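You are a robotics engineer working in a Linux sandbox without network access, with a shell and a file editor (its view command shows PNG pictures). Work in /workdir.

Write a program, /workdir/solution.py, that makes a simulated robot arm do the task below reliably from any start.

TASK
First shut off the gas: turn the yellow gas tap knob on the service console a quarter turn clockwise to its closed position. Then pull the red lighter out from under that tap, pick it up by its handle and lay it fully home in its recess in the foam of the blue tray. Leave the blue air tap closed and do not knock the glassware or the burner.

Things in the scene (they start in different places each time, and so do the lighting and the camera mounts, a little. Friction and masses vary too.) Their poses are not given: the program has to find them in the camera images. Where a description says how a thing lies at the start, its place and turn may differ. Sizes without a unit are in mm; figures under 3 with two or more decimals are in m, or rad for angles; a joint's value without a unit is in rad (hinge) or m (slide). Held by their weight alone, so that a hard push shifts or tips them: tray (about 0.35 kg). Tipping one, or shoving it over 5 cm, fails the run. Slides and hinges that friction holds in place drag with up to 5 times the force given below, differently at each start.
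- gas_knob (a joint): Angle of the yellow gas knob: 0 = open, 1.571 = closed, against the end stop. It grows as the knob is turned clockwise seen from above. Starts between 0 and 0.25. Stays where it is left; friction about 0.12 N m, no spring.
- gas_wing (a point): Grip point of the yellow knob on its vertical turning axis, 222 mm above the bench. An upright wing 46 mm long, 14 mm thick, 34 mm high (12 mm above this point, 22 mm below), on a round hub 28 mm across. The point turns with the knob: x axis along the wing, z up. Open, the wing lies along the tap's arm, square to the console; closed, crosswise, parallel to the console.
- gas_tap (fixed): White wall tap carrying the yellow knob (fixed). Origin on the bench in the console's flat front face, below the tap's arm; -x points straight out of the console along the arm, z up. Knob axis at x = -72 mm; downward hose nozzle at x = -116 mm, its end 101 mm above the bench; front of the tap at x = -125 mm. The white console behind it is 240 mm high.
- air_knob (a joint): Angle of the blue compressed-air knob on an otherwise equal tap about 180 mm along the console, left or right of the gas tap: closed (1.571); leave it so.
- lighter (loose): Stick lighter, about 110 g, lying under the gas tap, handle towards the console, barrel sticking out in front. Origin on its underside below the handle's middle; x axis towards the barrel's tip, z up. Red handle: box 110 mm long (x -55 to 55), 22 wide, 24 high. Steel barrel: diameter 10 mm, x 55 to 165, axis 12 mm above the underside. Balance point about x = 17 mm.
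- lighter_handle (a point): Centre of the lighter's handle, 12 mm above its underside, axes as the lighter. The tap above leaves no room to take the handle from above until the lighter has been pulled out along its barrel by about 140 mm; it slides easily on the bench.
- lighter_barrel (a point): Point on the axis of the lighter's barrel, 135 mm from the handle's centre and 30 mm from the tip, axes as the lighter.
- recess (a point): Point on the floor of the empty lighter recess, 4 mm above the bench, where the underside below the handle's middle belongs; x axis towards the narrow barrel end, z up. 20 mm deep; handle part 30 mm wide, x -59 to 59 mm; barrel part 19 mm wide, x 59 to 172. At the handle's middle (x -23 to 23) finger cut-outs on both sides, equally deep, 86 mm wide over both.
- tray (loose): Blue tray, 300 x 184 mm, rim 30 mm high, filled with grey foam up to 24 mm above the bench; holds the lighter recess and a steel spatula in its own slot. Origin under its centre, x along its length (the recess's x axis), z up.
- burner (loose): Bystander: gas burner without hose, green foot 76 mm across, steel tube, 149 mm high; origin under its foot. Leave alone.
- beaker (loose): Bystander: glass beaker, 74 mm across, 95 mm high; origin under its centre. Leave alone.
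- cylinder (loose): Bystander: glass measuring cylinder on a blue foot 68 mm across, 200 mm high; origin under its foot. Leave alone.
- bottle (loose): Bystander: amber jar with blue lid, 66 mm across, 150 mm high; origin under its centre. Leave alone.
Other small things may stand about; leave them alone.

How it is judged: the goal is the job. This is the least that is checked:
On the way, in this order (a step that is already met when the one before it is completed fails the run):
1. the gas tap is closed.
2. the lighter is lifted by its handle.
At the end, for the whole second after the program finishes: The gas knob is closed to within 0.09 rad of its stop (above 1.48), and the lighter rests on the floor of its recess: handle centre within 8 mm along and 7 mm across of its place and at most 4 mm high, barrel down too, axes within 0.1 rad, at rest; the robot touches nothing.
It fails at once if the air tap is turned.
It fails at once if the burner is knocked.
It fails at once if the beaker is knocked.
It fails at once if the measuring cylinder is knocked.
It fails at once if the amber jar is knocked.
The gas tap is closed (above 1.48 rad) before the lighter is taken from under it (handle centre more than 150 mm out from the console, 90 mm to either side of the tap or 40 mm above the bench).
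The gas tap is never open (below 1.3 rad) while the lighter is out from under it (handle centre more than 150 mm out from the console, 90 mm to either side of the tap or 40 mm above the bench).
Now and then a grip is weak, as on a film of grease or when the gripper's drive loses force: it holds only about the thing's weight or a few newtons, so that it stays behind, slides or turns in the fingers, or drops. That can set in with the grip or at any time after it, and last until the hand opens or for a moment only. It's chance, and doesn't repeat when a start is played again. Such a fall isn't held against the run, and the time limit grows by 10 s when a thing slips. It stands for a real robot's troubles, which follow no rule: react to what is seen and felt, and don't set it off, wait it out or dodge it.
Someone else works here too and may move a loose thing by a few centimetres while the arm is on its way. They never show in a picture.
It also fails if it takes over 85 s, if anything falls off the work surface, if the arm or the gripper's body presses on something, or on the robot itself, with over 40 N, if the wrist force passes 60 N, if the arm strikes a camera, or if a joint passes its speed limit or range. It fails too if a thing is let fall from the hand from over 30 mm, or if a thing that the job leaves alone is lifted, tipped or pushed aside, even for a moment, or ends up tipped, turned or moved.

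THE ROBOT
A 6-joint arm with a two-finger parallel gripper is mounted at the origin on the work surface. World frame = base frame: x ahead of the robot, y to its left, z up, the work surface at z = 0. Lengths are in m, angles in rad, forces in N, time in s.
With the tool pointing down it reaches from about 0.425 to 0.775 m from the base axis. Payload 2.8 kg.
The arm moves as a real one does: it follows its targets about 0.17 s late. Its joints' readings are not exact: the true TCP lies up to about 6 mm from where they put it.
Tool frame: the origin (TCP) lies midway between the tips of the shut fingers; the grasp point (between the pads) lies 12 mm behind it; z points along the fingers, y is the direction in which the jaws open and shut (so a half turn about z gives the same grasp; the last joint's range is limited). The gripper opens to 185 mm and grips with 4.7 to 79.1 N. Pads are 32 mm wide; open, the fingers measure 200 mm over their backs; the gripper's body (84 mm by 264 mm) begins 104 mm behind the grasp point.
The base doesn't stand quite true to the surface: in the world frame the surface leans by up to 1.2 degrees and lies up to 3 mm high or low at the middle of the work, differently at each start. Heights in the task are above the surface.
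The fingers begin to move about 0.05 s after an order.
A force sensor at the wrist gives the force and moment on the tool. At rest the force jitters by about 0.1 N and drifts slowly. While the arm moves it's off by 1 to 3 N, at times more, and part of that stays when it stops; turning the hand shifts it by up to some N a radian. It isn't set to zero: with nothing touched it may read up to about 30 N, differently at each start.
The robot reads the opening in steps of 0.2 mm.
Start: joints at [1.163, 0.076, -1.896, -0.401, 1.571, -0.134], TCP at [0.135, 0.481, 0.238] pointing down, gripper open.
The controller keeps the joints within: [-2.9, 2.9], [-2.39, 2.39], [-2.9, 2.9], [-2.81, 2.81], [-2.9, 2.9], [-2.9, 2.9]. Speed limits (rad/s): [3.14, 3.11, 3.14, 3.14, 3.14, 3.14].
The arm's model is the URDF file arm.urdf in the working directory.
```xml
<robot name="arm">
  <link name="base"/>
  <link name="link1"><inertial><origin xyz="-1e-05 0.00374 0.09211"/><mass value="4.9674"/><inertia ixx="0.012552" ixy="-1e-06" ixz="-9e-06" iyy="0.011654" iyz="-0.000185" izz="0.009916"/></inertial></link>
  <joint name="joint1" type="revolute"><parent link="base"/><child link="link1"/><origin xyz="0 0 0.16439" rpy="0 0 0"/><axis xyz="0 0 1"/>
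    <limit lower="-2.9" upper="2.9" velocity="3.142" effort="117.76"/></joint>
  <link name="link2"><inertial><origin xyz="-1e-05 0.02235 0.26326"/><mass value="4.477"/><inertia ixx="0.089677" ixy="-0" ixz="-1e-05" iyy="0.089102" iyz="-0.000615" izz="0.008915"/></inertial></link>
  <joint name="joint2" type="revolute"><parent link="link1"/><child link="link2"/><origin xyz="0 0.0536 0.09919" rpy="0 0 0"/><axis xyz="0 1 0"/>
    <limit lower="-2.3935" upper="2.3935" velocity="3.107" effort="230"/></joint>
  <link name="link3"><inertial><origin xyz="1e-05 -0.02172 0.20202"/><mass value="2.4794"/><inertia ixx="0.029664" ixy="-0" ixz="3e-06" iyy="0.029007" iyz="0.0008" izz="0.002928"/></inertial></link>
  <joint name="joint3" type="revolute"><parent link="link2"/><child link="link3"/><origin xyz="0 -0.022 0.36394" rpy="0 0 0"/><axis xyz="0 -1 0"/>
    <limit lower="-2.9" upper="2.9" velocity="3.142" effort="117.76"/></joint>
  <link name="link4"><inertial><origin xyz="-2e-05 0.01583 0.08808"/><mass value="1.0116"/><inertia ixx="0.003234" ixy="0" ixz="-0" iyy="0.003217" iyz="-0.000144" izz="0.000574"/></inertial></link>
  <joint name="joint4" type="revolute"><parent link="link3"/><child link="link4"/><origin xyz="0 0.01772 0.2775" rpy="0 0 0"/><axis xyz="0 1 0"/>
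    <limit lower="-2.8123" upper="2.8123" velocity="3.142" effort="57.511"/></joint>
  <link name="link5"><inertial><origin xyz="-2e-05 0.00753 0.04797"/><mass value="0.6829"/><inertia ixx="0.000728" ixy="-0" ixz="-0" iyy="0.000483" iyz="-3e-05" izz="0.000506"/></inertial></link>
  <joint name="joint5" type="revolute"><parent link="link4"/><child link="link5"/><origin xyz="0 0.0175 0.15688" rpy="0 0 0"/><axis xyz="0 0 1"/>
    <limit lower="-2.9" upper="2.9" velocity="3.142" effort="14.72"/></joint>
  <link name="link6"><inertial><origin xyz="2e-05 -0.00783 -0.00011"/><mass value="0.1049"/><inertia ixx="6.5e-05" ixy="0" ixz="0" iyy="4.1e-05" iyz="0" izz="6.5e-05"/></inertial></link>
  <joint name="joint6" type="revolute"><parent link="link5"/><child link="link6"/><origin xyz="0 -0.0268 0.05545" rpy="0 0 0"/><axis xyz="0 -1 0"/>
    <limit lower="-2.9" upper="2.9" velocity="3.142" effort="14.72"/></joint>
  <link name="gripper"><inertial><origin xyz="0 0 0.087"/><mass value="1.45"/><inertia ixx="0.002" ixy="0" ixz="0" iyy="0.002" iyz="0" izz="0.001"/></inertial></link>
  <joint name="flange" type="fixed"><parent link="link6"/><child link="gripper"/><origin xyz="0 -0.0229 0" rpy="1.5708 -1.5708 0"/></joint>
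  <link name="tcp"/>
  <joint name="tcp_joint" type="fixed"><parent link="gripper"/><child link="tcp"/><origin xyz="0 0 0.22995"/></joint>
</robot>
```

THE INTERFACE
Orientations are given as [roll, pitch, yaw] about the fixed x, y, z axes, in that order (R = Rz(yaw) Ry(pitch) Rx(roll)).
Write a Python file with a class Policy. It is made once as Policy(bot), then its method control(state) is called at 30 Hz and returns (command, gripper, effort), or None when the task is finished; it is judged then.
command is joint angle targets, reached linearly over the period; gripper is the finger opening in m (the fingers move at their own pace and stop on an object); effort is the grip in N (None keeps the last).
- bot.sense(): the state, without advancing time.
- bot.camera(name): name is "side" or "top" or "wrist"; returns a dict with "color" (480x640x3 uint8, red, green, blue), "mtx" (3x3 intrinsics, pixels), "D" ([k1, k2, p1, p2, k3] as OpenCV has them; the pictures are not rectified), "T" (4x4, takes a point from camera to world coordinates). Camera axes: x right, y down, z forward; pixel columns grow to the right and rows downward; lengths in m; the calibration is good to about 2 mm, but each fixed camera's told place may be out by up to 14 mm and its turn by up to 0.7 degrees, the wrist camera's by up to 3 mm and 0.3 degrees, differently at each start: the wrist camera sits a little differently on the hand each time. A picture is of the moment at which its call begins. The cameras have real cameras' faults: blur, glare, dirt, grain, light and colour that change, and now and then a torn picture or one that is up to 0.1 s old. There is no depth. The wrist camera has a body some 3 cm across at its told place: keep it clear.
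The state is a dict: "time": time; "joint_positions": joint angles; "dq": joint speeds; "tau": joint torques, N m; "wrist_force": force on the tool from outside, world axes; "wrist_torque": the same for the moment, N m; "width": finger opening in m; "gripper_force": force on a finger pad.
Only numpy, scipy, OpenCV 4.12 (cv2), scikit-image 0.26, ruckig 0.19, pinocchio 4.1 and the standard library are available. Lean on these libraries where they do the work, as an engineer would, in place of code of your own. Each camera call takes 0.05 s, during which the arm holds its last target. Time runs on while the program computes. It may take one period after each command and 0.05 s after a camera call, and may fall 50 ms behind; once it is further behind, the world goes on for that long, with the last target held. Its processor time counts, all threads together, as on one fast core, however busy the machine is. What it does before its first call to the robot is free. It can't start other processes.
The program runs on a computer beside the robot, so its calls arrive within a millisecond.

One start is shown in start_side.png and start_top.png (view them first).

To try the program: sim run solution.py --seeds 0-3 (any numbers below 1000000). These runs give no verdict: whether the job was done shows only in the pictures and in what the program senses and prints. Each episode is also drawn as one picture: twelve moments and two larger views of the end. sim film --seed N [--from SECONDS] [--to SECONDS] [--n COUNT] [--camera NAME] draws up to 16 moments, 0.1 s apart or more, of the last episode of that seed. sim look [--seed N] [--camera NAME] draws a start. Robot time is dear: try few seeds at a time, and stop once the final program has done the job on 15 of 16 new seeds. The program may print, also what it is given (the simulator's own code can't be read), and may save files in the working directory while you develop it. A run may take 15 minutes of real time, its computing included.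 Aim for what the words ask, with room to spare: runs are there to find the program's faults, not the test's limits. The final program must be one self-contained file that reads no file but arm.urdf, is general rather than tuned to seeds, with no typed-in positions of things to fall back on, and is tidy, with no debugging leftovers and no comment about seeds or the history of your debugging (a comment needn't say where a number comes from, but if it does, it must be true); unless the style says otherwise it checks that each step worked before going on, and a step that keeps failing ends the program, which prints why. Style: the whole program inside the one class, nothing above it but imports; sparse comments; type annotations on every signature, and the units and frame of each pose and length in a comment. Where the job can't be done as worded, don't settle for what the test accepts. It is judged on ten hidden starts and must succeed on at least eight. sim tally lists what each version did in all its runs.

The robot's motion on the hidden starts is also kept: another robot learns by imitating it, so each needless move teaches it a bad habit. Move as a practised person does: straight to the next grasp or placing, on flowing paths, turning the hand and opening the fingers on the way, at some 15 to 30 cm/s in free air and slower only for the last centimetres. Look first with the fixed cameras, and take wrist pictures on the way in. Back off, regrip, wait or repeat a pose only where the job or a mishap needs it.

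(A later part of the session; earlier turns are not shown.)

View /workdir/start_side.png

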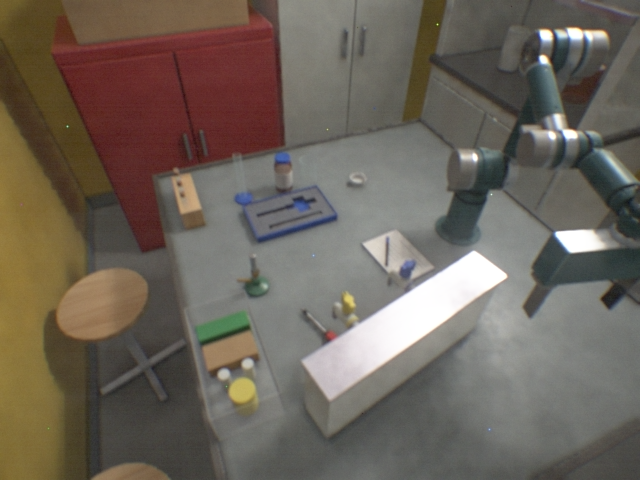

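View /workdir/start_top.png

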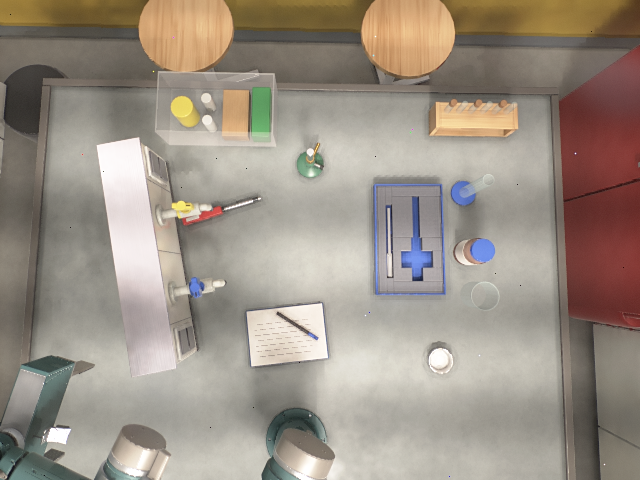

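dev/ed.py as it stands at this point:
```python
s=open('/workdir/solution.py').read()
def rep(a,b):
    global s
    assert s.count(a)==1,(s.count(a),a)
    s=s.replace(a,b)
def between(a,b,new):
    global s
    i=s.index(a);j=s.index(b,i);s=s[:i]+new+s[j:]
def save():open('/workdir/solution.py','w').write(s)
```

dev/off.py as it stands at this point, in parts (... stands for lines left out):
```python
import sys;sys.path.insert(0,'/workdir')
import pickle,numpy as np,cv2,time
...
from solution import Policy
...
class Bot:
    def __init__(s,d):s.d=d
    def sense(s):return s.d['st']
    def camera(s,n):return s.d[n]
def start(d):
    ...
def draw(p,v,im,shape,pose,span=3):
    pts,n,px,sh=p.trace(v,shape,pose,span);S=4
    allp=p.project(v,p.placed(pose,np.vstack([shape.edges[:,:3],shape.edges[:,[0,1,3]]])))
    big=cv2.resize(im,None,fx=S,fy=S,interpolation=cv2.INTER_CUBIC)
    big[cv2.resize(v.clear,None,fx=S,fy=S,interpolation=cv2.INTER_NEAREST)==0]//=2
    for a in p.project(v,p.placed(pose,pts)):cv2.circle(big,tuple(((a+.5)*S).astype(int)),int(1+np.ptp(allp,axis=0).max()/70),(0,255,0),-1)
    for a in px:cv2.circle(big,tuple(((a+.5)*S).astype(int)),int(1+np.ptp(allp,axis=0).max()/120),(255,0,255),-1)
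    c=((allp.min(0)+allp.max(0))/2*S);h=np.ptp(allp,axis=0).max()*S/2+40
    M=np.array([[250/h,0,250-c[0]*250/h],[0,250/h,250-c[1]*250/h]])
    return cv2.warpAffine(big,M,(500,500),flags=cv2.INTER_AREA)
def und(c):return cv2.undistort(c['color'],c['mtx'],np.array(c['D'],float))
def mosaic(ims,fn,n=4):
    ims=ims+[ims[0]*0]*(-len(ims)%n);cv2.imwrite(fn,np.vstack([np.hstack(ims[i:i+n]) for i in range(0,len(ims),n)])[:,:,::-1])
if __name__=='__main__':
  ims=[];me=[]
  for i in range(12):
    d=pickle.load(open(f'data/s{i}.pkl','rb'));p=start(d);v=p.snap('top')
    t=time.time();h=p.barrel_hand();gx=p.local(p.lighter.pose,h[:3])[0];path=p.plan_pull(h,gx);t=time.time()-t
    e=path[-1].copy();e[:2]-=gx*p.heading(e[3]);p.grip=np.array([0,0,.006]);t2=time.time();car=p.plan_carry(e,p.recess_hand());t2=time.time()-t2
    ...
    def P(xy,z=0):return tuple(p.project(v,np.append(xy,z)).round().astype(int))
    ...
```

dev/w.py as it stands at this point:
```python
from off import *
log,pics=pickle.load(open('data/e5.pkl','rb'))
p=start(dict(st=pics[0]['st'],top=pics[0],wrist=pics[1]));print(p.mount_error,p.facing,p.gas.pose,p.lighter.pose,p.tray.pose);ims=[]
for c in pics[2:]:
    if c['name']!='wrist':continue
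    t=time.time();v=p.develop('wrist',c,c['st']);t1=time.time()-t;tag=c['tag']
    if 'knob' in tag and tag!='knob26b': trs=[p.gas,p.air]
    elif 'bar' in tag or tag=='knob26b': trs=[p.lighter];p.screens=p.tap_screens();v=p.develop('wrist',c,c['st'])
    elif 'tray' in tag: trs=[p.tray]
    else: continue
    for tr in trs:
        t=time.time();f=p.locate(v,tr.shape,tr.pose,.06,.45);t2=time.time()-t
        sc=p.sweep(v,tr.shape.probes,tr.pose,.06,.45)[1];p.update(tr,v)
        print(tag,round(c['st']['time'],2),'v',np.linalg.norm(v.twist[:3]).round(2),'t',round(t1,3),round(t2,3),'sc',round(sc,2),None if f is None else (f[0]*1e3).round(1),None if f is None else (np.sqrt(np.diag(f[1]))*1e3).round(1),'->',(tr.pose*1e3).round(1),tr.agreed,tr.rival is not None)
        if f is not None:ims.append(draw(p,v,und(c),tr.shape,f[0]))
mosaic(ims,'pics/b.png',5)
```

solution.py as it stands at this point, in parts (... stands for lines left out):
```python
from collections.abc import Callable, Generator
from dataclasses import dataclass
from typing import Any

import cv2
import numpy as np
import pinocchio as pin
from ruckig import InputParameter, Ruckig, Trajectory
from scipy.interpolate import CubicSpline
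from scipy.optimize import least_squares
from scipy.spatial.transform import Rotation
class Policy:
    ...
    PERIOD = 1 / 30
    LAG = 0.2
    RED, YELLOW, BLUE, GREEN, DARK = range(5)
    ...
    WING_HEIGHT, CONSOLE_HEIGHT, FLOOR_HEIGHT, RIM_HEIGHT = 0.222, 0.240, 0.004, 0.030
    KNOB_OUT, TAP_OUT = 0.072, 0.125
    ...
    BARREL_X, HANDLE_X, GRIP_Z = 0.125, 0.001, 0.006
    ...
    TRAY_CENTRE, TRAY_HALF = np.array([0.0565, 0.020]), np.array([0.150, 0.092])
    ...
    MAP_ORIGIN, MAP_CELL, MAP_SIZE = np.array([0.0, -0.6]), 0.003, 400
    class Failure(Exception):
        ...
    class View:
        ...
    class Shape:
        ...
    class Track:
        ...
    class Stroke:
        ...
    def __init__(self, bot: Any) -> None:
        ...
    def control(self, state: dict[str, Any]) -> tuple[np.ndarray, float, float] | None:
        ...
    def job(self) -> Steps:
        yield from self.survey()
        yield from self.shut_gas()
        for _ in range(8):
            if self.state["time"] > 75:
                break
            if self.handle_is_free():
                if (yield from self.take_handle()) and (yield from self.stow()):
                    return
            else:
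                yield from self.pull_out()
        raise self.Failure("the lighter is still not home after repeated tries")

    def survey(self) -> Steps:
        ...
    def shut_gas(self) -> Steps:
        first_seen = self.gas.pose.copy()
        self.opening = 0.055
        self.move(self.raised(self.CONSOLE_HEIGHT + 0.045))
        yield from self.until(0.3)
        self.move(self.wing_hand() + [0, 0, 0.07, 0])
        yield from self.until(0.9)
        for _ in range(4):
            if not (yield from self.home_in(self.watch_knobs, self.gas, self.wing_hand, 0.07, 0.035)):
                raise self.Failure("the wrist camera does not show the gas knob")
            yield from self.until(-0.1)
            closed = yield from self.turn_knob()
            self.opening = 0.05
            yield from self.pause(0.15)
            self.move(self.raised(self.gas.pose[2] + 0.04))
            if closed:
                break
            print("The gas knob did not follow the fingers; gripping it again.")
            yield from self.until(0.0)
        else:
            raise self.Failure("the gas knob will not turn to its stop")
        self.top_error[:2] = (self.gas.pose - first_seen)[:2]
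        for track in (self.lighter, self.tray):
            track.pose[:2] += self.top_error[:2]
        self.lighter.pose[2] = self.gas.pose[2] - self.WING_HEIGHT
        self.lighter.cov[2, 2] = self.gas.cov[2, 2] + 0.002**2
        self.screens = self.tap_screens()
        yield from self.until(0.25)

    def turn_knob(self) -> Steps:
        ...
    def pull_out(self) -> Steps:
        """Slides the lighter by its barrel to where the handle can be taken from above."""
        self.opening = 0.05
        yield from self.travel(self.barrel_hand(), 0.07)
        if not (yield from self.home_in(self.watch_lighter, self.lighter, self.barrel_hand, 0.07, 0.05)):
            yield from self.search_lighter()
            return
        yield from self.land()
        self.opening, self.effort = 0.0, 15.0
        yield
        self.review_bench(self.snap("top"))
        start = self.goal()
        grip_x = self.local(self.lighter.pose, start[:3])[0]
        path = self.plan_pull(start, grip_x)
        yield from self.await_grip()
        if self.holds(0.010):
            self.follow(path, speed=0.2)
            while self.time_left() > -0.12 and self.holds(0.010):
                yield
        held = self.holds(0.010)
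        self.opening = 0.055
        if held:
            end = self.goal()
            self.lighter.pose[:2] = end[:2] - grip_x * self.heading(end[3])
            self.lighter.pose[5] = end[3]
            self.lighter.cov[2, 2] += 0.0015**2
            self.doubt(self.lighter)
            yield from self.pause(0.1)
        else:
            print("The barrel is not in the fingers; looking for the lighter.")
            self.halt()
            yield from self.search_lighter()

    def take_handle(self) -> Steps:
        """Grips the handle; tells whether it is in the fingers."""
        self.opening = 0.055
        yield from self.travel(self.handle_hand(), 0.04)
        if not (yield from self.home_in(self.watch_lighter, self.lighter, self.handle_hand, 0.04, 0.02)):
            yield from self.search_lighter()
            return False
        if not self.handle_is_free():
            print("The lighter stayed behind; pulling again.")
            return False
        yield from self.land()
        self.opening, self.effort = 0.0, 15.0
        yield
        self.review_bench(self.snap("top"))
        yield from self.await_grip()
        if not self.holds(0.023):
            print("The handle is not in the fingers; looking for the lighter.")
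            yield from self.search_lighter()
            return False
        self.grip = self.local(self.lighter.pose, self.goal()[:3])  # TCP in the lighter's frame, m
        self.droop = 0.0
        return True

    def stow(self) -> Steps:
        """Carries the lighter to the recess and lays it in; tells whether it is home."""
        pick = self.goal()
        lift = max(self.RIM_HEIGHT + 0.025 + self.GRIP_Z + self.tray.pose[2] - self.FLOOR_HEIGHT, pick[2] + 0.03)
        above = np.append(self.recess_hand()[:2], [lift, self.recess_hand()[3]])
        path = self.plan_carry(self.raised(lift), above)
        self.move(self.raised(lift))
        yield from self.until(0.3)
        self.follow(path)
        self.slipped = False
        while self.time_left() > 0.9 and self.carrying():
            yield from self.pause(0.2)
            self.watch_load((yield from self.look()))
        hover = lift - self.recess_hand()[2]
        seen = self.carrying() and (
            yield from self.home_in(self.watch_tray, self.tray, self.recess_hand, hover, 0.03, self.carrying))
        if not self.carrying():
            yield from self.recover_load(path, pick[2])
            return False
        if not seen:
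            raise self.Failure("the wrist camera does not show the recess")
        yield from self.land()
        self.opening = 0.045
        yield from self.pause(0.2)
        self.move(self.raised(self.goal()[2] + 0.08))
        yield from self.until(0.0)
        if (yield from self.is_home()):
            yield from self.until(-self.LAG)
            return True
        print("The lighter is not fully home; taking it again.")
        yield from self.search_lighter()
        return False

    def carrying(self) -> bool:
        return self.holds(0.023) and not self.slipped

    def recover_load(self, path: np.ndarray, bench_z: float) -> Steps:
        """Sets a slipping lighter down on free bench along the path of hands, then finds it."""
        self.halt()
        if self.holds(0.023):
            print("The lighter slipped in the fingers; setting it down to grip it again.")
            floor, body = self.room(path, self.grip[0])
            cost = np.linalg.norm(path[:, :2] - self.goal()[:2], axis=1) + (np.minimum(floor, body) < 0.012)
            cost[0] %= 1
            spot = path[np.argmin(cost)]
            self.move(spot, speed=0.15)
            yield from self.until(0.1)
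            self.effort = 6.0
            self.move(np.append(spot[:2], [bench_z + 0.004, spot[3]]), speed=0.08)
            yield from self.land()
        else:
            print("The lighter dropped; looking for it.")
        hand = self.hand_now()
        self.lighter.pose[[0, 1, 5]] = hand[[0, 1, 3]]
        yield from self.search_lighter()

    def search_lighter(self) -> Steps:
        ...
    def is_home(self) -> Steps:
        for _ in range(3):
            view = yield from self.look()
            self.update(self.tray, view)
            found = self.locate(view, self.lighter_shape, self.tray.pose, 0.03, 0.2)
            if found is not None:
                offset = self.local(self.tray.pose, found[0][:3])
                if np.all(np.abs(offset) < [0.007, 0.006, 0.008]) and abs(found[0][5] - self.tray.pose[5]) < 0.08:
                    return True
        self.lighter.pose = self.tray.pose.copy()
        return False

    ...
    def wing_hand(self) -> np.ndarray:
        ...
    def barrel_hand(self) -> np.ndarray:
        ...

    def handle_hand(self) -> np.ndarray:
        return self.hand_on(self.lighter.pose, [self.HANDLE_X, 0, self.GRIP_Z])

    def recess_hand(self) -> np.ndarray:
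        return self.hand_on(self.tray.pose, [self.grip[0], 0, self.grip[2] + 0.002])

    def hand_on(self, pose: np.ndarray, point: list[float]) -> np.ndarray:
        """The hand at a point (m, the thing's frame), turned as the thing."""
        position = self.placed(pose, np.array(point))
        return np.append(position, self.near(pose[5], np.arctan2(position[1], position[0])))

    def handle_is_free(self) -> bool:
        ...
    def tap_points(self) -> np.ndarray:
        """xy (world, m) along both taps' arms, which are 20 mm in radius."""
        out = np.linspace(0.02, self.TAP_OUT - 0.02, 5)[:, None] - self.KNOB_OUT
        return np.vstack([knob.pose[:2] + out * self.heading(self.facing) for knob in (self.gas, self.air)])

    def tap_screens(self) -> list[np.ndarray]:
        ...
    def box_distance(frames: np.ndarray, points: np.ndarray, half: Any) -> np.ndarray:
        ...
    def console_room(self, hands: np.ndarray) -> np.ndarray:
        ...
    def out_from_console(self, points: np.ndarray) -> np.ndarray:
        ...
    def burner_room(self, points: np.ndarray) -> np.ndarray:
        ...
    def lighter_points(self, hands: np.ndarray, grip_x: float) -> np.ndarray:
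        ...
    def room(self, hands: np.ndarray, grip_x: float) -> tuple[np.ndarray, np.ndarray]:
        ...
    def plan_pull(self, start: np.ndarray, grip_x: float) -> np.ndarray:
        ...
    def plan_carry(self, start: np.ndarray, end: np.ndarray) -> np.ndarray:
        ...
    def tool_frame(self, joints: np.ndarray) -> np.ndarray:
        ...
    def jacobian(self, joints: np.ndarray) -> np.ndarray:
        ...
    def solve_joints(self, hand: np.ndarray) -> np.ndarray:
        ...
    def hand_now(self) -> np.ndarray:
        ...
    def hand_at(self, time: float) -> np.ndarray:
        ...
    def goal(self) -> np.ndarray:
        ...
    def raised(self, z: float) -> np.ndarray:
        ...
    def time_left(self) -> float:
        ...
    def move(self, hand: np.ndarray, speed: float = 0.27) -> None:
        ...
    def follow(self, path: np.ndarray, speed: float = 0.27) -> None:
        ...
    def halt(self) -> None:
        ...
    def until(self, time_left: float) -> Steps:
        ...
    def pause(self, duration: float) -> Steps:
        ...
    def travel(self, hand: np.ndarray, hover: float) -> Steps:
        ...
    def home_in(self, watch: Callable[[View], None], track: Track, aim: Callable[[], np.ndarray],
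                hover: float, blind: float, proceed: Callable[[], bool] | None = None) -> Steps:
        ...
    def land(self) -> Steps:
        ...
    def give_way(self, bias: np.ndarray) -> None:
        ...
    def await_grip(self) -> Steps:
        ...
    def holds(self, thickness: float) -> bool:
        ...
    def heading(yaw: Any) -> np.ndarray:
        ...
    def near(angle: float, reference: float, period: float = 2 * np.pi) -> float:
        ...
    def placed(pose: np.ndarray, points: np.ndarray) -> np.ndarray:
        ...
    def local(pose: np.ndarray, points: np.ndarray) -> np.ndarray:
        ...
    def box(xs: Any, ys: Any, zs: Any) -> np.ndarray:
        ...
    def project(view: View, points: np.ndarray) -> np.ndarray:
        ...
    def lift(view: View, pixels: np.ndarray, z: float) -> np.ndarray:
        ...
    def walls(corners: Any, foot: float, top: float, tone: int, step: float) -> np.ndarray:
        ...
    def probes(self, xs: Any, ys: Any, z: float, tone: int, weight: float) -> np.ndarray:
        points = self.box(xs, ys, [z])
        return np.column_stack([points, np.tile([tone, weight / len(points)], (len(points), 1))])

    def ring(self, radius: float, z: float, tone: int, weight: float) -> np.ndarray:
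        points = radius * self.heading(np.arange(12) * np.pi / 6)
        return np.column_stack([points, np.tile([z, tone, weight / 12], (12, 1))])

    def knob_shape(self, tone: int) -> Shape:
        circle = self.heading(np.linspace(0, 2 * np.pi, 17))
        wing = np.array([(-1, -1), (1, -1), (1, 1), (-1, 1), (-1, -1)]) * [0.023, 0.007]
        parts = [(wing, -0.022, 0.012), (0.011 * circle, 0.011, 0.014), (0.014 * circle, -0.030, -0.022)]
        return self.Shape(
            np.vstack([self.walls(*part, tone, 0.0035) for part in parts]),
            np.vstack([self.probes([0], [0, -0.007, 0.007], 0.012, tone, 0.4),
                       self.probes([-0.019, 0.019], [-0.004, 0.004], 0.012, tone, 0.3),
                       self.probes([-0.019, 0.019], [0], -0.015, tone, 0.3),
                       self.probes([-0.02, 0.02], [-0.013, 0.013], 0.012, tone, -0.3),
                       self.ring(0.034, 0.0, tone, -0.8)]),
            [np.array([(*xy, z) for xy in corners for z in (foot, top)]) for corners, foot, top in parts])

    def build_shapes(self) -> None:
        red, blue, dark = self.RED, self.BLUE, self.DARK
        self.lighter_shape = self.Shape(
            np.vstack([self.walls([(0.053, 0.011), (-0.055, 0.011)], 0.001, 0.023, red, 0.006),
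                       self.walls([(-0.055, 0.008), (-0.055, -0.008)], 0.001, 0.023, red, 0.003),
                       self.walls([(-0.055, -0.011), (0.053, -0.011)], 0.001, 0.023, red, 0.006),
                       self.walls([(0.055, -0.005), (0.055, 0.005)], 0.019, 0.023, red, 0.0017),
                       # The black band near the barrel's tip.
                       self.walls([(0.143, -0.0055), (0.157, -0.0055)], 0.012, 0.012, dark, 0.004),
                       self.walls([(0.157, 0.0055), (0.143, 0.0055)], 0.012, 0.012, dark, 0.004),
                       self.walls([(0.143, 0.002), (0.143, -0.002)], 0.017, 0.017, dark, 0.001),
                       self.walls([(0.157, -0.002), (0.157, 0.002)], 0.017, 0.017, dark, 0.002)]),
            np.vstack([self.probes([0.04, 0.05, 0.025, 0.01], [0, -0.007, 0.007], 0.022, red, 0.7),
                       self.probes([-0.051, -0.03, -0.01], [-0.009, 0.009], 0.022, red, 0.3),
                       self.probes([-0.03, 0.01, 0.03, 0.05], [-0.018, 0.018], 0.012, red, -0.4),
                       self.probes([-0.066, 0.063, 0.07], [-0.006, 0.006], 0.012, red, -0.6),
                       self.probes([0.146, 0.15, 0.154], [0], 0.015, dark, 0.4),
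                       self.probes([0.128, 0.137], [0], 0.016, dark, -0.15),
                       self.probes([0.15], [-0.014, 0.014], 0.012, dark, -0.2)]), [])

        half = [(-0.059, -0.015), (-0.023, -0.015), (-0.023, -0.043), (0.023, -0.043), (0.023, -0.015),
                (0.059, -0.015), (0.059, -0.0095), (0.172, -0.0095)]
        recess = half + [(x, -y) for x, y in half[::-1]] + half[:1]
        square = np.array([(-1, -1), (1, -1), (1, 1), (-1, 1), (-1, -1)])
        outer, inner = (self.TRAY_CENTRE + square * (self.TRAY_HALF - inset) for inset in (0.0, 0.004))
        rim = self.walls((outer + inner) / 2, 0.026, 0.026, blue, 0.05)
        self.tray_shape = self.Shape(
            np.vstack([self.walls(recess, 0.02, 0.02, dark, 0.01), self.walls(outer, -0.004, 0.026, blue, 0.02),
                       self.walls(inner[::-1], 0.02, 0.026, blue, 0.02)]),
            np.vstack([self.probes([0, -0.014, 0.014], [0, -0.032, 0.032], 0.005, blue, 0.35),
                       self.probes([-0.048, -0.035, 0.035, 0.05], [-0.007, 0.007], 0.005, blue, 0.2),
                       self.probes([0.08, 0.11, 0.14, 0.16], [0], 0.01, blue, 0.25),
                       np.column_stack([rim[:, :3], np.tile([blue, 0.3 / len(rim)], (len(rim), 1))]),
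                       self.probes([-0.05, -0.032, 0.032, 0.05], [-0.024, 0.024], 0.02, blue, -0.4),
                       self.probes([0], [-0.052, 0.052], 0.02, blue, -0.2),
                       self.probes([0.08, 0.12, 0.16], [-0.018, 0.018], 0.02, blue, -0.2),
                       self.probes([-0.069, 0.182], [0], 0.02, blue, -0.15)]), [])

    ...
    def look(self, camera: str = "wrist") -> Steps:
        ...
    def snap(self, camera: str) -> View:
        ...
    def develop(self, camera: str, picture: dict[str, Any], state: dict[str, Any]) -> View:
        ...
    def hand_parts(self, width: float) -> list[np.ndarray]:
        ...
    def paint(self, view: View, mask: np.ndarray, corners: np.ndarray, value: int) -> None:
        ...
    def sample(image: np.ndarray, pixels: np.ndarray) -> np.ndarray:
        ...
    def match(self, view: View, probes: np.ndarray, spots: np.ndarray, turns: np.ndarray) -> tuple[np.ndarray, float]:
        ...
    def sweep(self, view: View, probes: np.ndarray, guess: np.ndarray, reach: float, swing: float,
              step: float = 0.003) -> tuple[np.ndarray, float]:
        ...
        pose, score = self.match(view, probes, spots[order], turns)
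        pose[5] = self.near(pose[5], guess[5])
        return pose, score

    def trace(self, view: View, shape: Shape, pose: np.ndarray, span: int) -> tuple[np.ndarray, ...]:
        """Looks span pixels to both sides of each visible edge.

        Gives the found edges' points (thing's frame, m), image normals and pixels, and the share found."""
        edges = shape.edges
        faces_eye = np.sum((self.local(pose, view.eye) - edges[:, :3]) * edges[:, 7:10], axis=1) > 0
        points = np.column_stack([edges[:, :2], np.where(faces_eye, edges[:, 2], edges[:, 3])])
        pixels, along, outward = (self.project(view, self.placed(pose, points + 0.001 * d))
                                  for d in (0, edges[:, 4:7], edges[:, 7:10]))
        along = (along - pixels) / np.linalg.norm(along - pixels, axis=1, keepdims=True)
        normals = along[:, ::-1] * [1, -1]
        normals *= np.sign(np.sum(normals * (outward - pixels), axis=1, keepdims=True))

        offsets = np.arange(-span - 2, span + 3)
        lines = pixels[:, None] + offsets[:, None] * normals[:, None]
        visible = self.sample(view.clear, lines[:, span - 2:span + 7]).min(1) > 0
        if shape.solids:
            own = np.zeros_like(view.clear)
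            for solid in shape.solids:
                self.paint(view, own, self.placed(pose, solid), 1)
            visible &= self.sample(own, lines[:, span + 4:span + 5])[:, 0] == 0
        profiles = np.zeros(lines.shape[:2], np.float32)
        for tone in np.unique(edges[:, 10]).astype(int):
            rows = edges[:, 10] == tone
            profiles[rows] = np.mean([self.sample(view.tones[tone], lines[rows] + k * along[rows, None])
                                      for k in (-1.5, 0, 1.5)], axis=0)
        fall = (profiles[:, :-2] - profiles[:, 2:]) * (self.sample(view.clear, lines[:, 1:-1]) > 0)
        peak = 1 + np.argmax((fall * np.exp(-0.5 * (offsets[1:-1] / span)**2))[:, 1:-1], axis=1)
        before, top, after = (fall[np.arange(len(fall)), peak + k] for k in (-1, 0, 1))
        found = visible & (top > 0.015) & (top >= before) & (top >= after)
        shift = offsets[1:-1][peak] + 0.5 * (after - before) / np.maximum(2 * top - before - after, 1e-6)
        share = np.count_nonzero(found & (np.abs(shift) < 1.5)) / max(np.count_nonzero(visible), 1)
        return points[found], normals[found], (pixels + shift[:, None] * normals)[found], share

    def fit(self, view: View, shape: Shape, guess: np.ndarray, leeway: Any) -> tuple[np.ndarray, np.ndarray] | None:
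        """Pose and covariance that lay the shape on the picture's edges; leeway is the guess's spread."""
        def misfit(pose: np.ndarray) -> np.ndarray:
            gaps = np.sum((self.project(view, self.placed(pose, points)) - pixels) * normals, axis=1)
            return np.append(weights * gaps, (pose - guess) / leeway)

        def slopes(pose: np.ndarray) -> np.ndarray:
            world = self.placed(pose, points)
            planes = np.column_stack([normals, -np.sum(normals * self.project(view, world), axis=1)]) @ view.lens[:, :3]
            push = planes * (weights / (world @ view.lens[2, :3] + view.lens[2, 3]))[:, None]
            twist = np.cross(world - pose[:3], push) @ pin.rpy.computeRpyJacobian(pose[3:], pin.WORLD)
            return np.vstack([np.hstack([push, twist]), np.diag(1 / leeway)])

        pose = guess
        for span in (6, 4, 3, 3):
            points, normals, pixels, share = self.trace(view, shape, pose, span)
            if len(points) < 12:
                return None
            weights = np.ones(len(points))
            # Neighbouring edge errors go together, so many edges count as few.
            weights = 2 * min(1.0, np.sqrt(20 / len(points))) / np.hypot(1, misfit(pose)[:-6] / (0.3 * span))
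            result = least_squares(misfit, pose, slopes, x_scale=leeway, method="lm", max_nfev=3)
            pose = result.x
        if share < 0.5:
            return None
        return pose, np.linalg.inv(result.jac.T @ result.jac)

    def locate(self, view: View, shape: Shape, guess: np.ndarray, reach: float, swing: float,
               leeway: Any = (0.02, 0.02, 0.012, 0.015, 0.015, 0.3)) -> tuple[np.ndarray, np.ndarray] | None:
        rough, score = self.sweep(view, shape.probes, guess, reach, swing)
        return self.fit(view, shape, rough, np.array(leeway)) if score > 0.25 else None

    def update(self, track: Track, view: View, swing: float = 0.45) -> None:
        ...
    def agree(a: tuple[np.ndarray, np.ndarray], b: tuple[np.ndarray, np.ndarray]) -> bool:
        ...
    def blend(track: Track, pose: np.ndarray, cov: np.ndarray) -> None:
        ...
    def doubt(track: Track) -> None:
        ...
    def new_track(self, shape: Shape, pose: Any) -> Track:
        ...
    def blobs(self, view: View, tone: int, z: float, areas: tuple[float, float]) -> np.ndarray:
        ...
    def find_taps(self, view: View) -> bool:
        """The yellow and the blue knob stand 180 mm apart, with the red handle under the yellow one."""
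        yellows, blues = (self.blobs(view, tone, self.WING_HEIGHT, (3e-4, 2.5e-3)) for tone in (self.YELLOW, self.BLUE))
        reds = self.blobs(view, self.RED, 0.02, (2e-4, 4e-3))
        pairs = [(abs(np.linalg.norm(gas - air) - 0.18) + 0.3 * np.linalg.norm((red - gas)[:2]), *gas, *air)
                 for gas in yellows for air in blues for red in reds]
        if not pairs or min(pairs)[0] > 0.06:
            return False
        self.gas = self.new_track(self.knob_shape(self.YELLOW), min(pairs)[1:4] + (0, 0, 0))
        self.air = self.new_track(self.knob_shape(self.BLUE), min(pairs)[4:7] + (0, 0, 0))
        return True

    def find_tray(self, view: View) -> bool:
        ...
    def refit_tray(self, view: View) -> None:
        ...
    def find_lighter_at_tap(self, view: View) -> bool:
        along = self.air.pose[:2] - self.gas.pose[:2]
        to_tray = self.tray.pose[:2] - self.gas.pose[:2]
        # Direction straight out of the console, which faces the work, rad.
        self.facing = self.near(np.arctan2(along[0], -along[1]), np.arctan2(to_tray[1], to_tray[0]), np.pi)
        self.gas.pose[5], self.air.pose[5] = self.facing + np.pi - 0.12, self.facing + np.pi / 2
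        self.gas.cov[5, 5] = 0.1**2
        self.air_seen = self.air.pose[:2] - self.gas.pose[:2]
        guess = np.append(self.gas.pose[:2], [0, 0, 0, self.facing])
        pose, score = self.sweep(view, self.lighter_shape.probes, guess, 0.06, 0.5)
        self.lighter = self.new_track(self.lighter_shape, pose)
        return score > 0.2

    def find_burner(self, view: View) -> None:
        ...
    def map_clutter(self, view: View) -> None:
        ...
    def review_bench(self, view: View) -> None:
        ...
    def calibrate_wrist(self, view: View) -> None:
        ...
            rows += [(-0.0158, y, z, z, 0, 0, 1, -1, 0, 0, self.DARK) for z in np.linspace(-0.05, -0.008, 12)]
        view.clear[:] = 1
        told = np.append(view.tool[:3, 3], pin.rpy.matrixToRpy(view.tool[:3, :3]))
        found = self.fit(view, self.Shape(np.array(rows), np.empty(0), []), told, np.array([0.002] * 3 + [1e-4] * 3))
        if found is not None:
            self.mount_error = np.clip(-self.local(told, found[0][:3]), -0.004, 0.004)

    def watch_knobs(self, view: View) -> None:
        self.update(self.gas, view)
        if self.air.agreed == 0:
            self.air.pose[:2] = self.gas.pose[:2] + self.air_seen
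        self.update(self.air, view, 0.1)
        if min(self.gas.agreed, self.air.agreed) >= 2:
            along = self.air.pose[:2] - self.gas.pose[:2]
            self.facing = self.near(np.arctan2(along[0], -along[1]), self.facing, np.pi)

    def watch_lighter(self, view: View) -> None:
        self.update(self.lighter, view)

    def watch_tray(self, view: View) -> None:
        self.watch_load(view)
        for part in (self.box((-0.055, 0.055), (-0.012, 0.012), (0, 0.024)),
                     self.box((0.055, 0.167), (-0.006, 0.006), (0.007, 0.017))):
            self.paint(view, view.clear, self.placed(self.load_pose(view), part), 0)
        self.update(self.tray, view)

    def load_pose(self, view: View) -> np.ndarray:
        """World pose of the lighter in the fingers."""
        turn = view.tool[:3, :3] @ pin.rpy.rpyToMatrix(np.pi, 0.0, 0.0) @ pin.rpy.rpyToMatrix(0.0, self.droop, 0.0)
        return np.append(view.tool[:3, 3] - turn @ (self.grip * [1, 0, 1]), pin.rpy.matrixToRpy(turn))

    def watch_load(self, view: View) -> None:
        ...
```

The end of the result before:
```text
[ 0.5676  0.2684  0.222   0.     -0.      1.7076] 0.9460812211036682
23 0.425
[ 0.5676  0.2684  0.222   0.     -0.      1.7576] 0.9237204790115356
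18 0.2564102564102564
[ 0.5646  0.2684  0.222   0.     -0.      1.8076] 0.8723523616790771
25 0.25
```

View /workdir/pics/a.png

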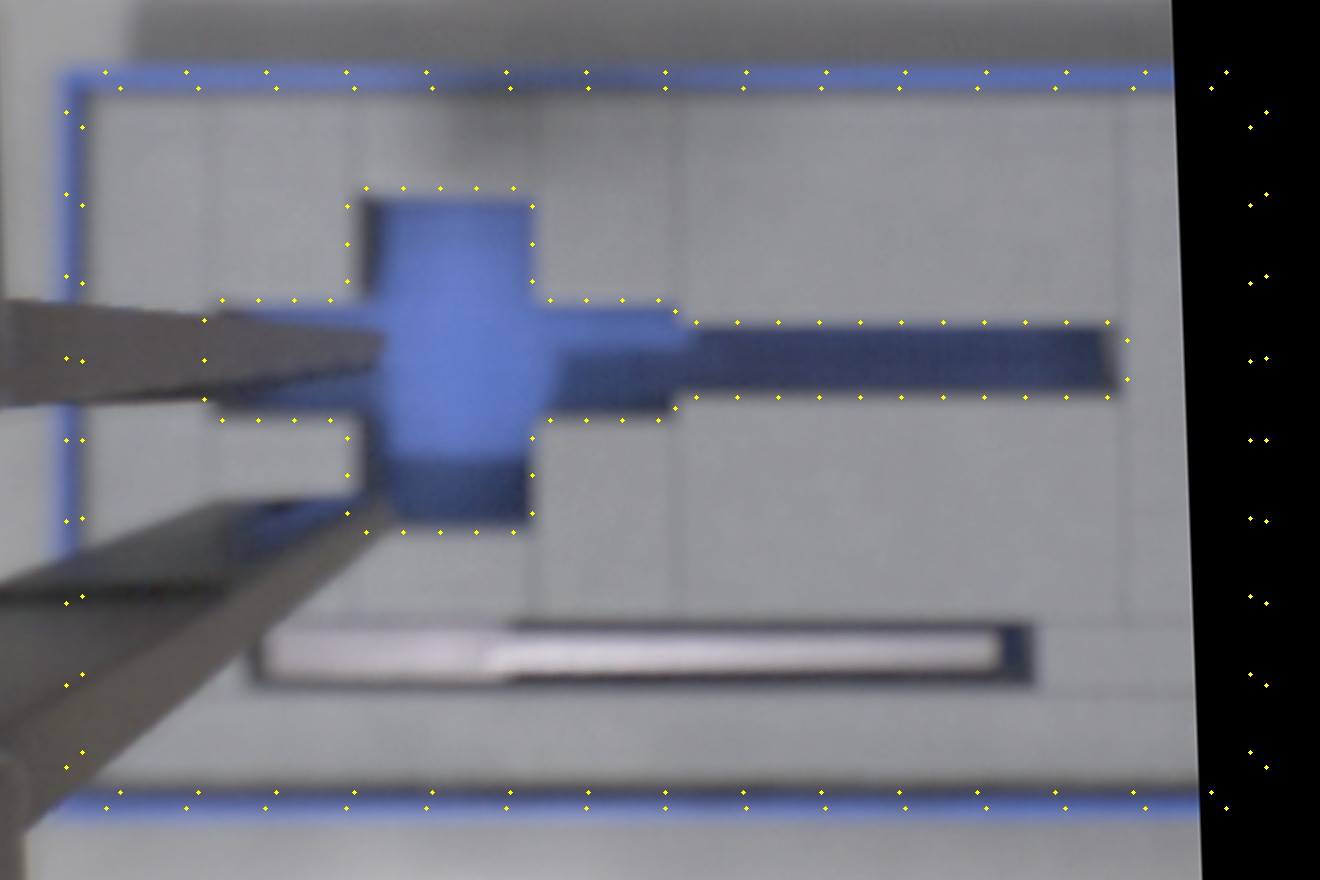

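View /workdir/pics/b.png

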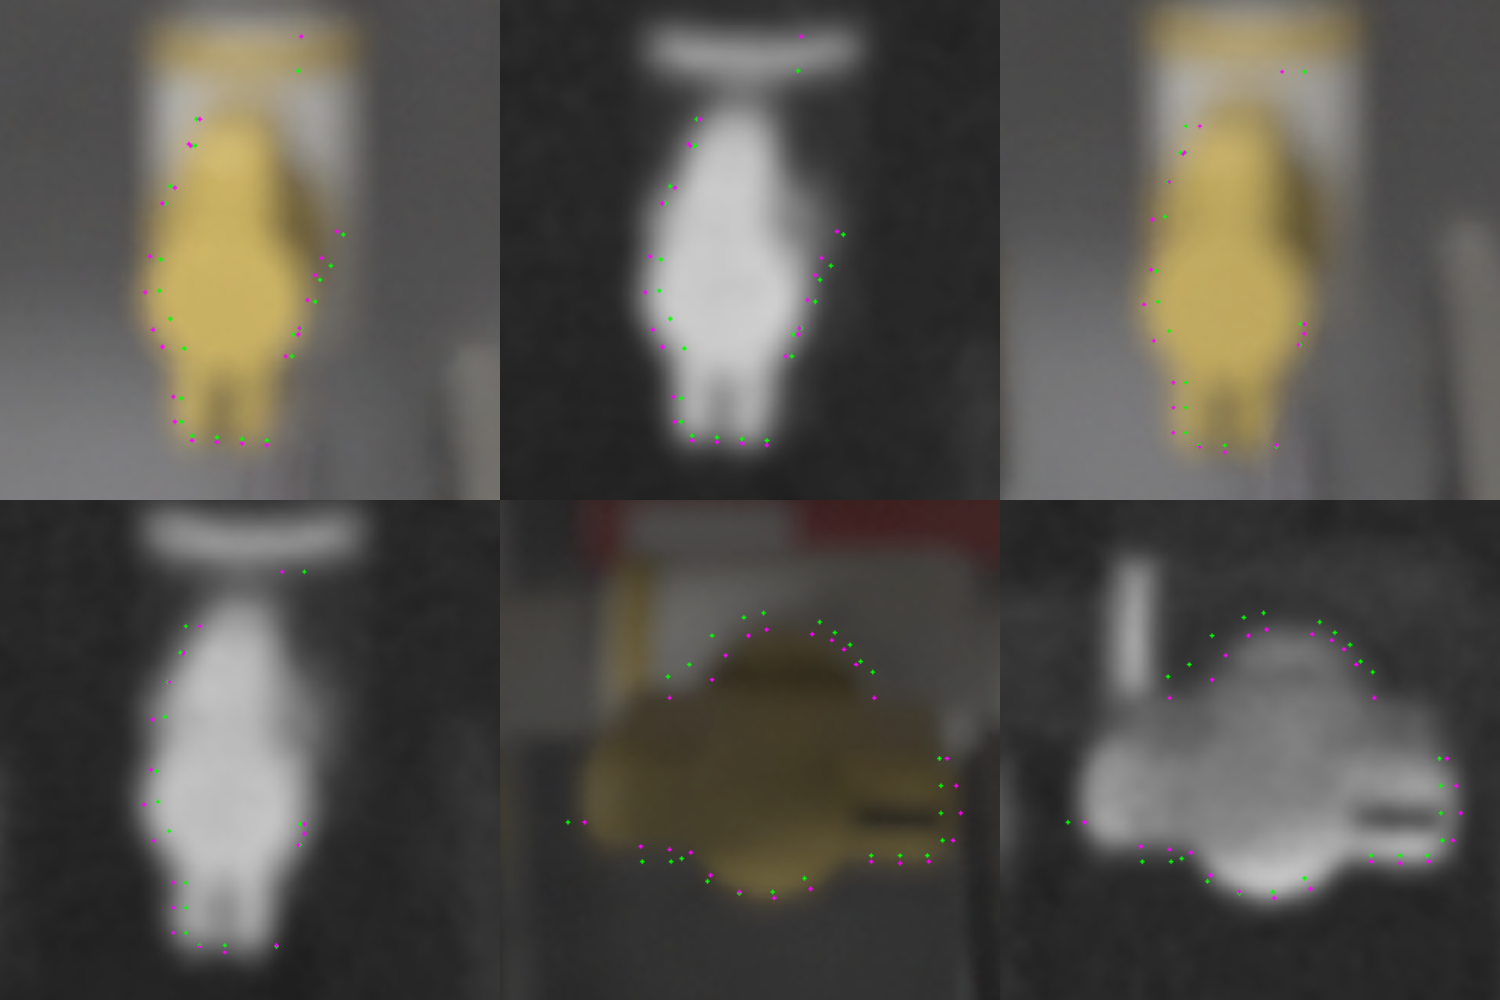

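```bash
cd /workdir; cat > /tmp/p.py <<'E'
import sys;sys.path.insert(0,'dev')
from ed import *
between("        def misfit(","    def locate(",'''        # The unknowns are the pose and, for each tone, how many pixels blur pushes its edges out.
        def misfit(x: np.ndarray) -> np.ndarray:
            gaps = np.sum((self.project(view, self.placed(x[:6], points)) - pixels) * normals, axis=1)
            return np.append(weights * (gaps + x[6 + tones]), (x - prior) / spread)

        def slopes(x: np.ndarray) -> np.ndarray:
            world = self.placed(x[:6], points)
            planes = np.column_stack([normals, -np.sum(normals * self.project(view, world), axis=1)]) @ view.lens[:, :3]
            push = planes / (world @ view.lens[2, :3] + view.lens[2, 3])[:, None]
            twist = np.cross(world - x[:3], push) @ pin.rpy.computeRpyJacobian(x[3:6], pin.WORLD)
            return np.vstack([np.hstack([push, twist, np.eye(5)[tones]]) * weights[:, None], np.diag(1 / spread)])

        x = prior = np.append(guess, np.zeros(5))
        spread = np.append(leeway, np.full(5, 0.7))
        for span in (7, 5, 4, 4):
            points, normals, pixels, tones, visible = self.trace(view, shape, x[:6], span)
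            if len(points) < 12:
                return None
            weights = np.ones(len(points))
            # Neighbouring edge errors go together, so many edges count as few.
            weights = 2 * min(1.0, np.sqrt(20 / len(points))) / np.hypot(1, misfit(x)[:len(points)] / (0.25 * span))
            result = least_squares(misfit, x, slopes, x_scale=spread, method="lm", max_nfev=3)
            x = result.x
        if np.count_nonzero(np.abs(result.fun[:len(points)] / weights) < 1.5) < 0.5 * visible:
            return None
        return x[:6], np.linalg.inv(result.jac.T @ result.jac)[:6, :6]

''')
between("        share = np.count_nonzero(found","    def fit(",'''        return (points[found], normals[found], (pixels + shift[:, None] * normals)[found],
                edges[found, 10].astype(int), np.count_nonzero(visible))

''')
rep("image normals and pixels, and the share found","image normals, pixels and tones, and how many were visible")
between("    def knob_shape","    def build_shapes",'''    def knob_shape(self) -> Shape:
        """Only the top of the wing and its round cap show a plain outline."""
        circle, tone = self.heading(np.linspace(0, 2 * np.pi, 25)), self.YELLOW
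        wing = np.array([(-1, -1), (1, -1), (1, 1), (-1, 1), (-1, -1)]) * [0.023, 0.007]
        parts = [(wing, -0.008, 0.012), (0.0115 * circle, 0.010, 0.013), (0.010 * circle, -0.028, -0.008)]
        return self.Shape(
            np.vstack([self.walls(*part, tone, 0.0025) for part in parts[:2]]),
            np.vstack([self.probes([0], [0, -0.008, 0.008], 0.012, tone, 0.4),
                       self.probes([-0.02, 0.02], [-0.004, 0.004], 0.012, tone, 0.6),
                       self.probes([-0.02, 0.02], [-0.012, 0.012], 0.012, tone, -0.3),
                       self.probes([-0.027, 0.027], [0], 0.012, tone, -0.2),
                       self.probes([0], [-0.016, 0.016], 0.012, tone, -0.3),
                       self.probes([-0.02, 0, 0.02], [-0.03, 0.03], 0.0, tone, -0.6)]),
            [np.array([(*xy, z) for xy in corners for z in (foot, top)]) for corners, foot, top in parts])

''')
between("    def ring(","    def knob_shape","")
rep("self.knob_shape(self.YELLOW)","self.knob_shape()")
rep("        self.air = self.new_track(self.knob_shape(self.BLUE), min(pairs)[4:7] + (0, 0, 0))\n","        self.to_air = np.array(min(pairs)[4:6]) - self.gas.pose[:2]  # from gas knob to air knob, world, m\n")
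rep("        along = self.air.pose[:2] - self.gas.pose[:2]\n        to_tray","        to_tray")
rep("self.near(np.arctan2(along[0], -along[1]), np.arctan2(to_tray","self.near(np.arctan2(self.to_air[0], -self.to_air[1]), np.arctan2(to_tray")
rep("self.gas.pose[5], self.air.pose[5] = self.facing + np.pi - 0.12, self.facing + np.pi / 2","self.gas.pose[5] = self.facing + np.pi - 0.12")
rep("        self.air_seen = self.air.pose[:2] - self.gas.pose[:2]\n","")
rep("        return np.vstack([knob.pose[:2] + out * self.heading(self.facing) for knob in (self.gas, self.air)])","        arm = self.gas.pose[:2] + out * self.heading(self.facing)\n        return np.vstack([arm, arm + self.to_air])")
between("    def watch_knobs","    def watch_lighter",'''    def watch_knob(self, view: View) -> None:
        self.update(self.gas, view)

''')
rep("self.watch_knobs","self.watch_knob")
s_=None
between("    def watch_tray","        self.update(self.tray, view)\n\n    def load_pose",'''    def watch_tray(self, view: View) -> None:
        self.watch_load(view)
        for part in (self.box((-0.055, 0.055), (-0.012, 0.012), (0, 0.024)),
                     self.box((0.055, 0.167), (-0.006, 0.006), (0.007, 0.017))):
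            self.paint(self.from_hand(view), view.clear, self.placed(self.load, part), 0)
''')
import ed
i=ed.s.index("    def load_pose")
ed.s=ed.s[:i]+'''    def from_hand(self, view: View) -> View:
        """The same picture in the hand's frame: origin at the TCP, x towards the camera, z up, m."""
        frame = view.tool @ np.diag([1.0, -1.0, -1.0, 1.0])
        return replace(view, lens=view.lens @ frame, eye=(view.eye - frame[:3, 3]) @ frame[:3, :3])

    def watch_load(self, view: View) -> None:
        """Measures how the lighter sits in the fingers, and counts pictures in a row that show a slip."""
        view, probes = self.from_hand(view), self.lighter_shape.probes
        spots = self.placed(self.load, probes[0, :3]) + self.box(np.arange(-0.03, 0.031, 0.002), [0], (0, -0.008))
        turns = Rotation.from_euler("y", np.arange(-0.1, 0.6, 0.025)[:, None]).as_matrix()
        rough, _ = self.match(view, probes, spots, turns)
        rough[[1, 2]] = 0.0, self.load[2]
        found = self.fit(view, self.lighter_shape, rough, np.array([0.01, 0.001, 0.001, 0.005, 0.1, 0.01]))
        if found is None or abs(found[0][0] + self.HANDLE_X) > 0.006 or abs(found[0][4]) > 0.12:
            self.slips += 1
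        else:
            self.slips = 0
            self.load[:2] += 0.5 * (found[0][:2] - self.load[:2])
'''
rep("from dataclasses import dataclass","from dataclasses import dataclass, replace")
rep('''        self.grip = self.local(self.lighter.pose, self.goal()[:3])  # TCP in the lighter's frame, m
        self.droop = 0.0
''','''        grip = self.local(self.lighter.pose, self.goal()[:3])
        self.load = np.array([-grip[0], 0, -grip[2], 0, 0, 0])  # the lighter's pose in the hand's frame
        self.slips = 0
''')
rep("        self.slipped = False\n","")
rep("not self.slipped","self.slips < 2")
rep("self.room(path, self.grip[0])","self.room(path, -self.load[0])")
rep("[self.grip[0], 0, self.grip[2] + 0.002]","[0, 0, 0.002] - self.load[:3]")
rep("point: list[float]","point: Any")
save()
E
python /tmp/p.py; sed -i 's/pts,n,px,sh=/pts,n,px,_,sh=/; s/p.grip=np.array(\[0,0,.006\])/p.load=np.array([0,0,-.006,0,0,0])/' dev/off.py; sed -i 's/trs=\[p.gas,p.air\]/trs=[p.gas]/' dev/w.py; python dev/off.py | tail -1;python dev/w.py
cat > dev/hook.py <<'E'

import pickle as _pk, time as _tm, sys as _sys
_Base=Policy
class Policy(_Base):
    def __init__(s,bot):
        s.L=[];s.PICS=[];s.EV=[];np.set_printoptions(precision=1,suppress=True,linewidth=200)
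        s.fn='/workdir/data/run_%d.pkl'%_tm.time_ns();print(s.fn);s.f=open(s.fn,'wb')
        super().__init__(bot)
    def put(s,*a):_pk.dump(a,s.f);s.f.flush()
    def develop(s,cam,pic,st):
        s.put('pic',cam,pic,st,s.where(),{k:getattr(s,k).pose.copy() for k in('gas','lighter','tray') if hasattr(s,k)},getattr(s,'load',np.zeros(6)).copy(),s.mount_error.copy(),s.top_error.copy(),s.screens)
        return super().develop(cam,pic,st)
    def where(s):
        f=_sys._getframe();n=[]
        while f:
            n.append(f.f_code.co_name);f=f.f_back
        return '/'.join(x for x in n[::-1] if x in('survey','shut_gas','pull_out','take_handle','stow','search_lighter','is_home','home_in','recover_load'))
    def stack(s):
        g=s.steps;n=[]
        while g is not None and hasattr(g,'gi_code'):n.append(g.gi_code.co_name);g=g.gi_yieldfrom
        return '/'.join(n[1:])
    def fit(s,view,shape,guess,leeway):
        r=super().fit(view,shape,guess,leeway)
        nm='lighter' if shape is s.lighter_shape else 'tray' if shape is s.tray_shape else 'other'
        if nm=='lighter' and np.abs(guess[:2]).max()<.08:nm='load'
        s.put('fit',s.state['time'],nm,guess.copy(),r,float(np.linalg.norm(view.twist[:3])),view.tool[2,3]);return r
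    def blend(s,tr,pose,cov):
        _Base.blend(tr,pose,cov);s.put('blend',tr.pose.copy(),tr.agreed)
    def control(s,st):
        r=super().control(st)
        if r is not None:
            if hasattr(s,'meddle'):r=s.meddle(r)
            s.put('tick',st,s.stack(),s.hand_at(s.clock),s.hand_now(),r[1],r[2])
        return r
E
cat > dev/go.sh <<'E'
#!/bin/bash
cd /workdir; cat solution.py dev/hook.py $2 > dev/logged.py
sim run dev/logged.py --seeds $1 > dev/last.log
python - <<'P'
import re,os
seed=None
for l in open('/workdir/dev/last.log'):
    m=re.match(r'seed (\d+):',l)
    if m:seed=m.group(1)
    m=re.search(r'/workdir/data/run_\d+.pkl',l)
    if m:os.rename(m.group(0),f'/workdir/data/r{seed}.pkl')
    else:print(l,end='')
P
E
chmod +x dev/go.sh
cat > dev/rd.py <<'E'
import pickle,sys,numpy as np
np.set_printoptions(precision=1,suppress=True,linewidth=200)
def load(seed):
    out=[]
    with open(f'/workdir/data/r{seed}.pkl','rb') as f:
        while True:
            try:out.append(pickle.load(f))
            except Exception:return out
if __name__=='__main__':
    R=load(sys.argv[1]);a,b=(float(sys.argv[2]),float(sys.argv[3])) if len(sys.argv)>2 else (0,-1);last=None;f0=None
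    for r in R:
        if r[0]=='tick':
            st=r[1];f0=st['wrist_force'] if f0 is None else f0;t0=st['wrist_torque'] if last is None else t0
            w=r[2].replace('/look','').replace('home_in/pause','home_in')
            if (b<0 and w!=last) or a<=st['time']<=b:print(f"{st['time']:.2f} {w:32s}",r[3]*1e3,r[4]*1e3,'F',st['wrist_force']-f0,'Mz %.2f'%(st['wrist_torque']-t0)[2],'w %.1f g %.1f'%(st['width']*1e3,st['gripper_force']))
            last=w
        elif r[0]=='fit' and b<0:print(f'     {r[1]:.2f} {r[2]} v{r[5]:.2f} z{r[6]:.3f}',('NONE',r[3]*1e3) if r[4] is None else r[4][0]*1e3)
        elif r[0]=='blend' and b<0:print('                            ->',r[1]*1e3,r[2])
E
```

```text
0 0.43 0.028 0.015 mount [ 0.8147 -0.8699  1.3641] gx 0.125 out 0.079 0.2 turn 0.15 gaps 0.029 0.056 r 0.484
[-0.0027 -0.0008 -0.0017] -1.3640246511212455 [0.5676 0.2624 0.222  0.     0.     1.6576] [ 0.5646  0.2624  0.      0.      0.     -1.364 ] [ 0.4538 -0.2877  0.004  -0.      0.0001  0.0277]
toknob 1.21 v 0.09 t 0.035 0.002 sc 0.0 None None -> [ 567.6  262.4  222.     0.     0.  1657.6] 0 False
toknob 1.66 v 0.36 t 0.025 0.008 sc 0.68 None None -> [ 567.6  262.4  222.     0.     0.  1657.6] 0 False
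toknob 2.11 v 0.44 t 0.03 0.008 sc 0.8 None None -> [ 567.6  262.4  222.     0.     0.  1657.6] 0 False
toknob 2.56 v 0.2 t 0.027 0.025 sc 0.76 [ 562.8  272.   202.1    5.7    0.6 1680.3] [ 0.4  1.7  6.5 13.7 14.5 17.8] -> [ 562.2  275.6  216.4    2.3    1.6 1661.5] 1 False
knob30 3.31 v 0.0 t 0.046 0.032 sc 0.85 [ 565.3  257.   193.1    4.1    1.5 1757.7] [ 0.2  1.5  4.9 13.4 14.7 10.7] -> [ 562.2  275.6  216.4    2.3    1.6 1661.5] 1 True
knob26 4.53 v 0.0 t 0.027 0.026 sc 0.86 [ 565.8  258.6  200.5   10.4   -0.1 1766.8] [ 0.2  1.4  3.8 12.5 14.2  9.6] -> [ 565.7  260.7  206.1    1.1    1.8 1759.5] 2 False
knob26b 6.31 v 0.0 t 0.033 0.024 sc 0.83 None None -> [  564.6   262.4     0.      0.      0.  -1364. ] 0 False
tobarrel 6.79 v 0.05 t 0.028 0.024 sc 0.77 [  557.    266.4    -4.6    -0.7     2.1 -1325.5] [ 0.7  1.4  5.6 15.  14.6  6.5] -> [  557.    267.2    -1.7    -0.2     1.5 -1323.1] 1 False
tobarrel 7.24 v 0.16 t 0.035 0.027 sc 0.5 [  556.5   267.7    -3.9    -1.1     2.5 -1329.7] [ 2.5  0.7  5.3 15.  14.9 18.2] -> [  556.7   267.3    -1.9    -0.4     1.6 -1327.1] 2 False
tobarrel 7.69 v 0.09 t 0.03 0.032 sc 0.66 [  560.1   269.      4.3    -0.4     1.2 -1343.3] [ 0.7  0.7  2.3 15.  15.   4.8] -> [  557.3   269.      2.3    -1.2     2.2 -1324.2] 3 False
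bar26 8.31 v 0.0 t 0.031 0.034 sc 0.69 [  561.    269.3     3.2    -1.4     1.9 -1348.7] [ 0.5  0.8  2.6 14.8 15.   4.3] -> [  559.1   268.6     2.4    -1.5     4.1 -1340.9] 4 False
tobarrel 8.79 v 0.13 t 0.034 0.026 sc 0.67 [  561.1   269.9    -0.3    -0.8     3.7 -1349.2] [ 0.4  0.8  2.4 14.8 15.   3.9] -> [  559.7   268.8     2.3    -1.3     4.2 -1344.5] 5 False
tobarrel 9.24 v 0.19 t 0.032 0.029 sc 0.79 [  561.4   268.7     4.2    -2.1     4.  -1349.6] [ 0.3  0.8  1.6 14.7 15.   2.9] -> [  560.2   268.7     2.4    -1.4     4.6 -1346.6] 6 False
bar12 9.82 v 0.01 t 0.037 0.03 sc 0.86 [  561.8   269.2     2.9    -0.8     5.  -1351.3] [ 0.3  0.8  1.5 14.7 15.   2.7] -> [  560.6   268.8     2.7    -1.4     4.9 -1348.1] 7 False
bar5 11.01 v 0.0 t 0.038 0.008 sc 0.25 None None -> [  560.6   268.8     2.7    -1.4     4.9 -1348.1] 7 False
totray 15.82 v 0.05 t 0.028 0.002 sc 0.0 None None -> [ 453.8 -287.7    4.    -0.     0.1   27.7] 0 False
totray 16.27 v 0.23 t 0.029 0.002 sc 0.0 None None -> [ 453.8 -287.7    4.    -0.     0.1   27.7] 0 False
totray 16.73 v 0.34 t 0.03 0.044 sc 0.69 None None -> [ 453.8 -287.7    4.    -0.     0.1   27.7] 0 False
totray 17.18 v 0.27 t 0.027 0.045 sc 0.88 [ 458.1 -285.6   -0.4   -7.1    4.5   30.9] [0.4 0.2 0.6 8.1 5.4 1.9] -> [ 458.1 -285.6   -0.2   -2.7    2.4   30.9] 1 False
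totray 17.62 v 0.09 t 0.035 0.048 sc 0.84 [ 458.4 -287.5    1.7   -0.3   20.    42.1] [0.4 0.2 0.7 8.2 5.5 2.3] -> [ 458.2 -287.3    0.6   -0.6    7.4   38.4] 2 False
tray10 18.24 v 0.0 t 0.031 0.04 sc 0.81 [ 458.6 -287.     0.6   -3.1    2.3   34.6] [0.4 0.2 0.6 7.9 4.5 1.5] -> [ 458.4 -287.     0.6   -1.1    6.2   36.3] 3 False
tray5 19.32 v 0.0 t 0.029 0.047 sc 0.71 [ 459.4 -287.    -0.1    7.5    1.8   33.1] [0.3 0.1 0.5 7.4 4.5 1.5] -> [ 458.7 -286.9    0.4    0.1    5.4   35.3] 4 False
Traceback (most recent call last):
  File "/workdir/dev/off.py", line 39, in <module>
    for k in(p.gas,p.air):cv2.circle(im,P(k.pose[:2],.222),3,(0,0,0))
                   ^^^^^
AttributeError: 'Policy' object has no attribute 'air'
```

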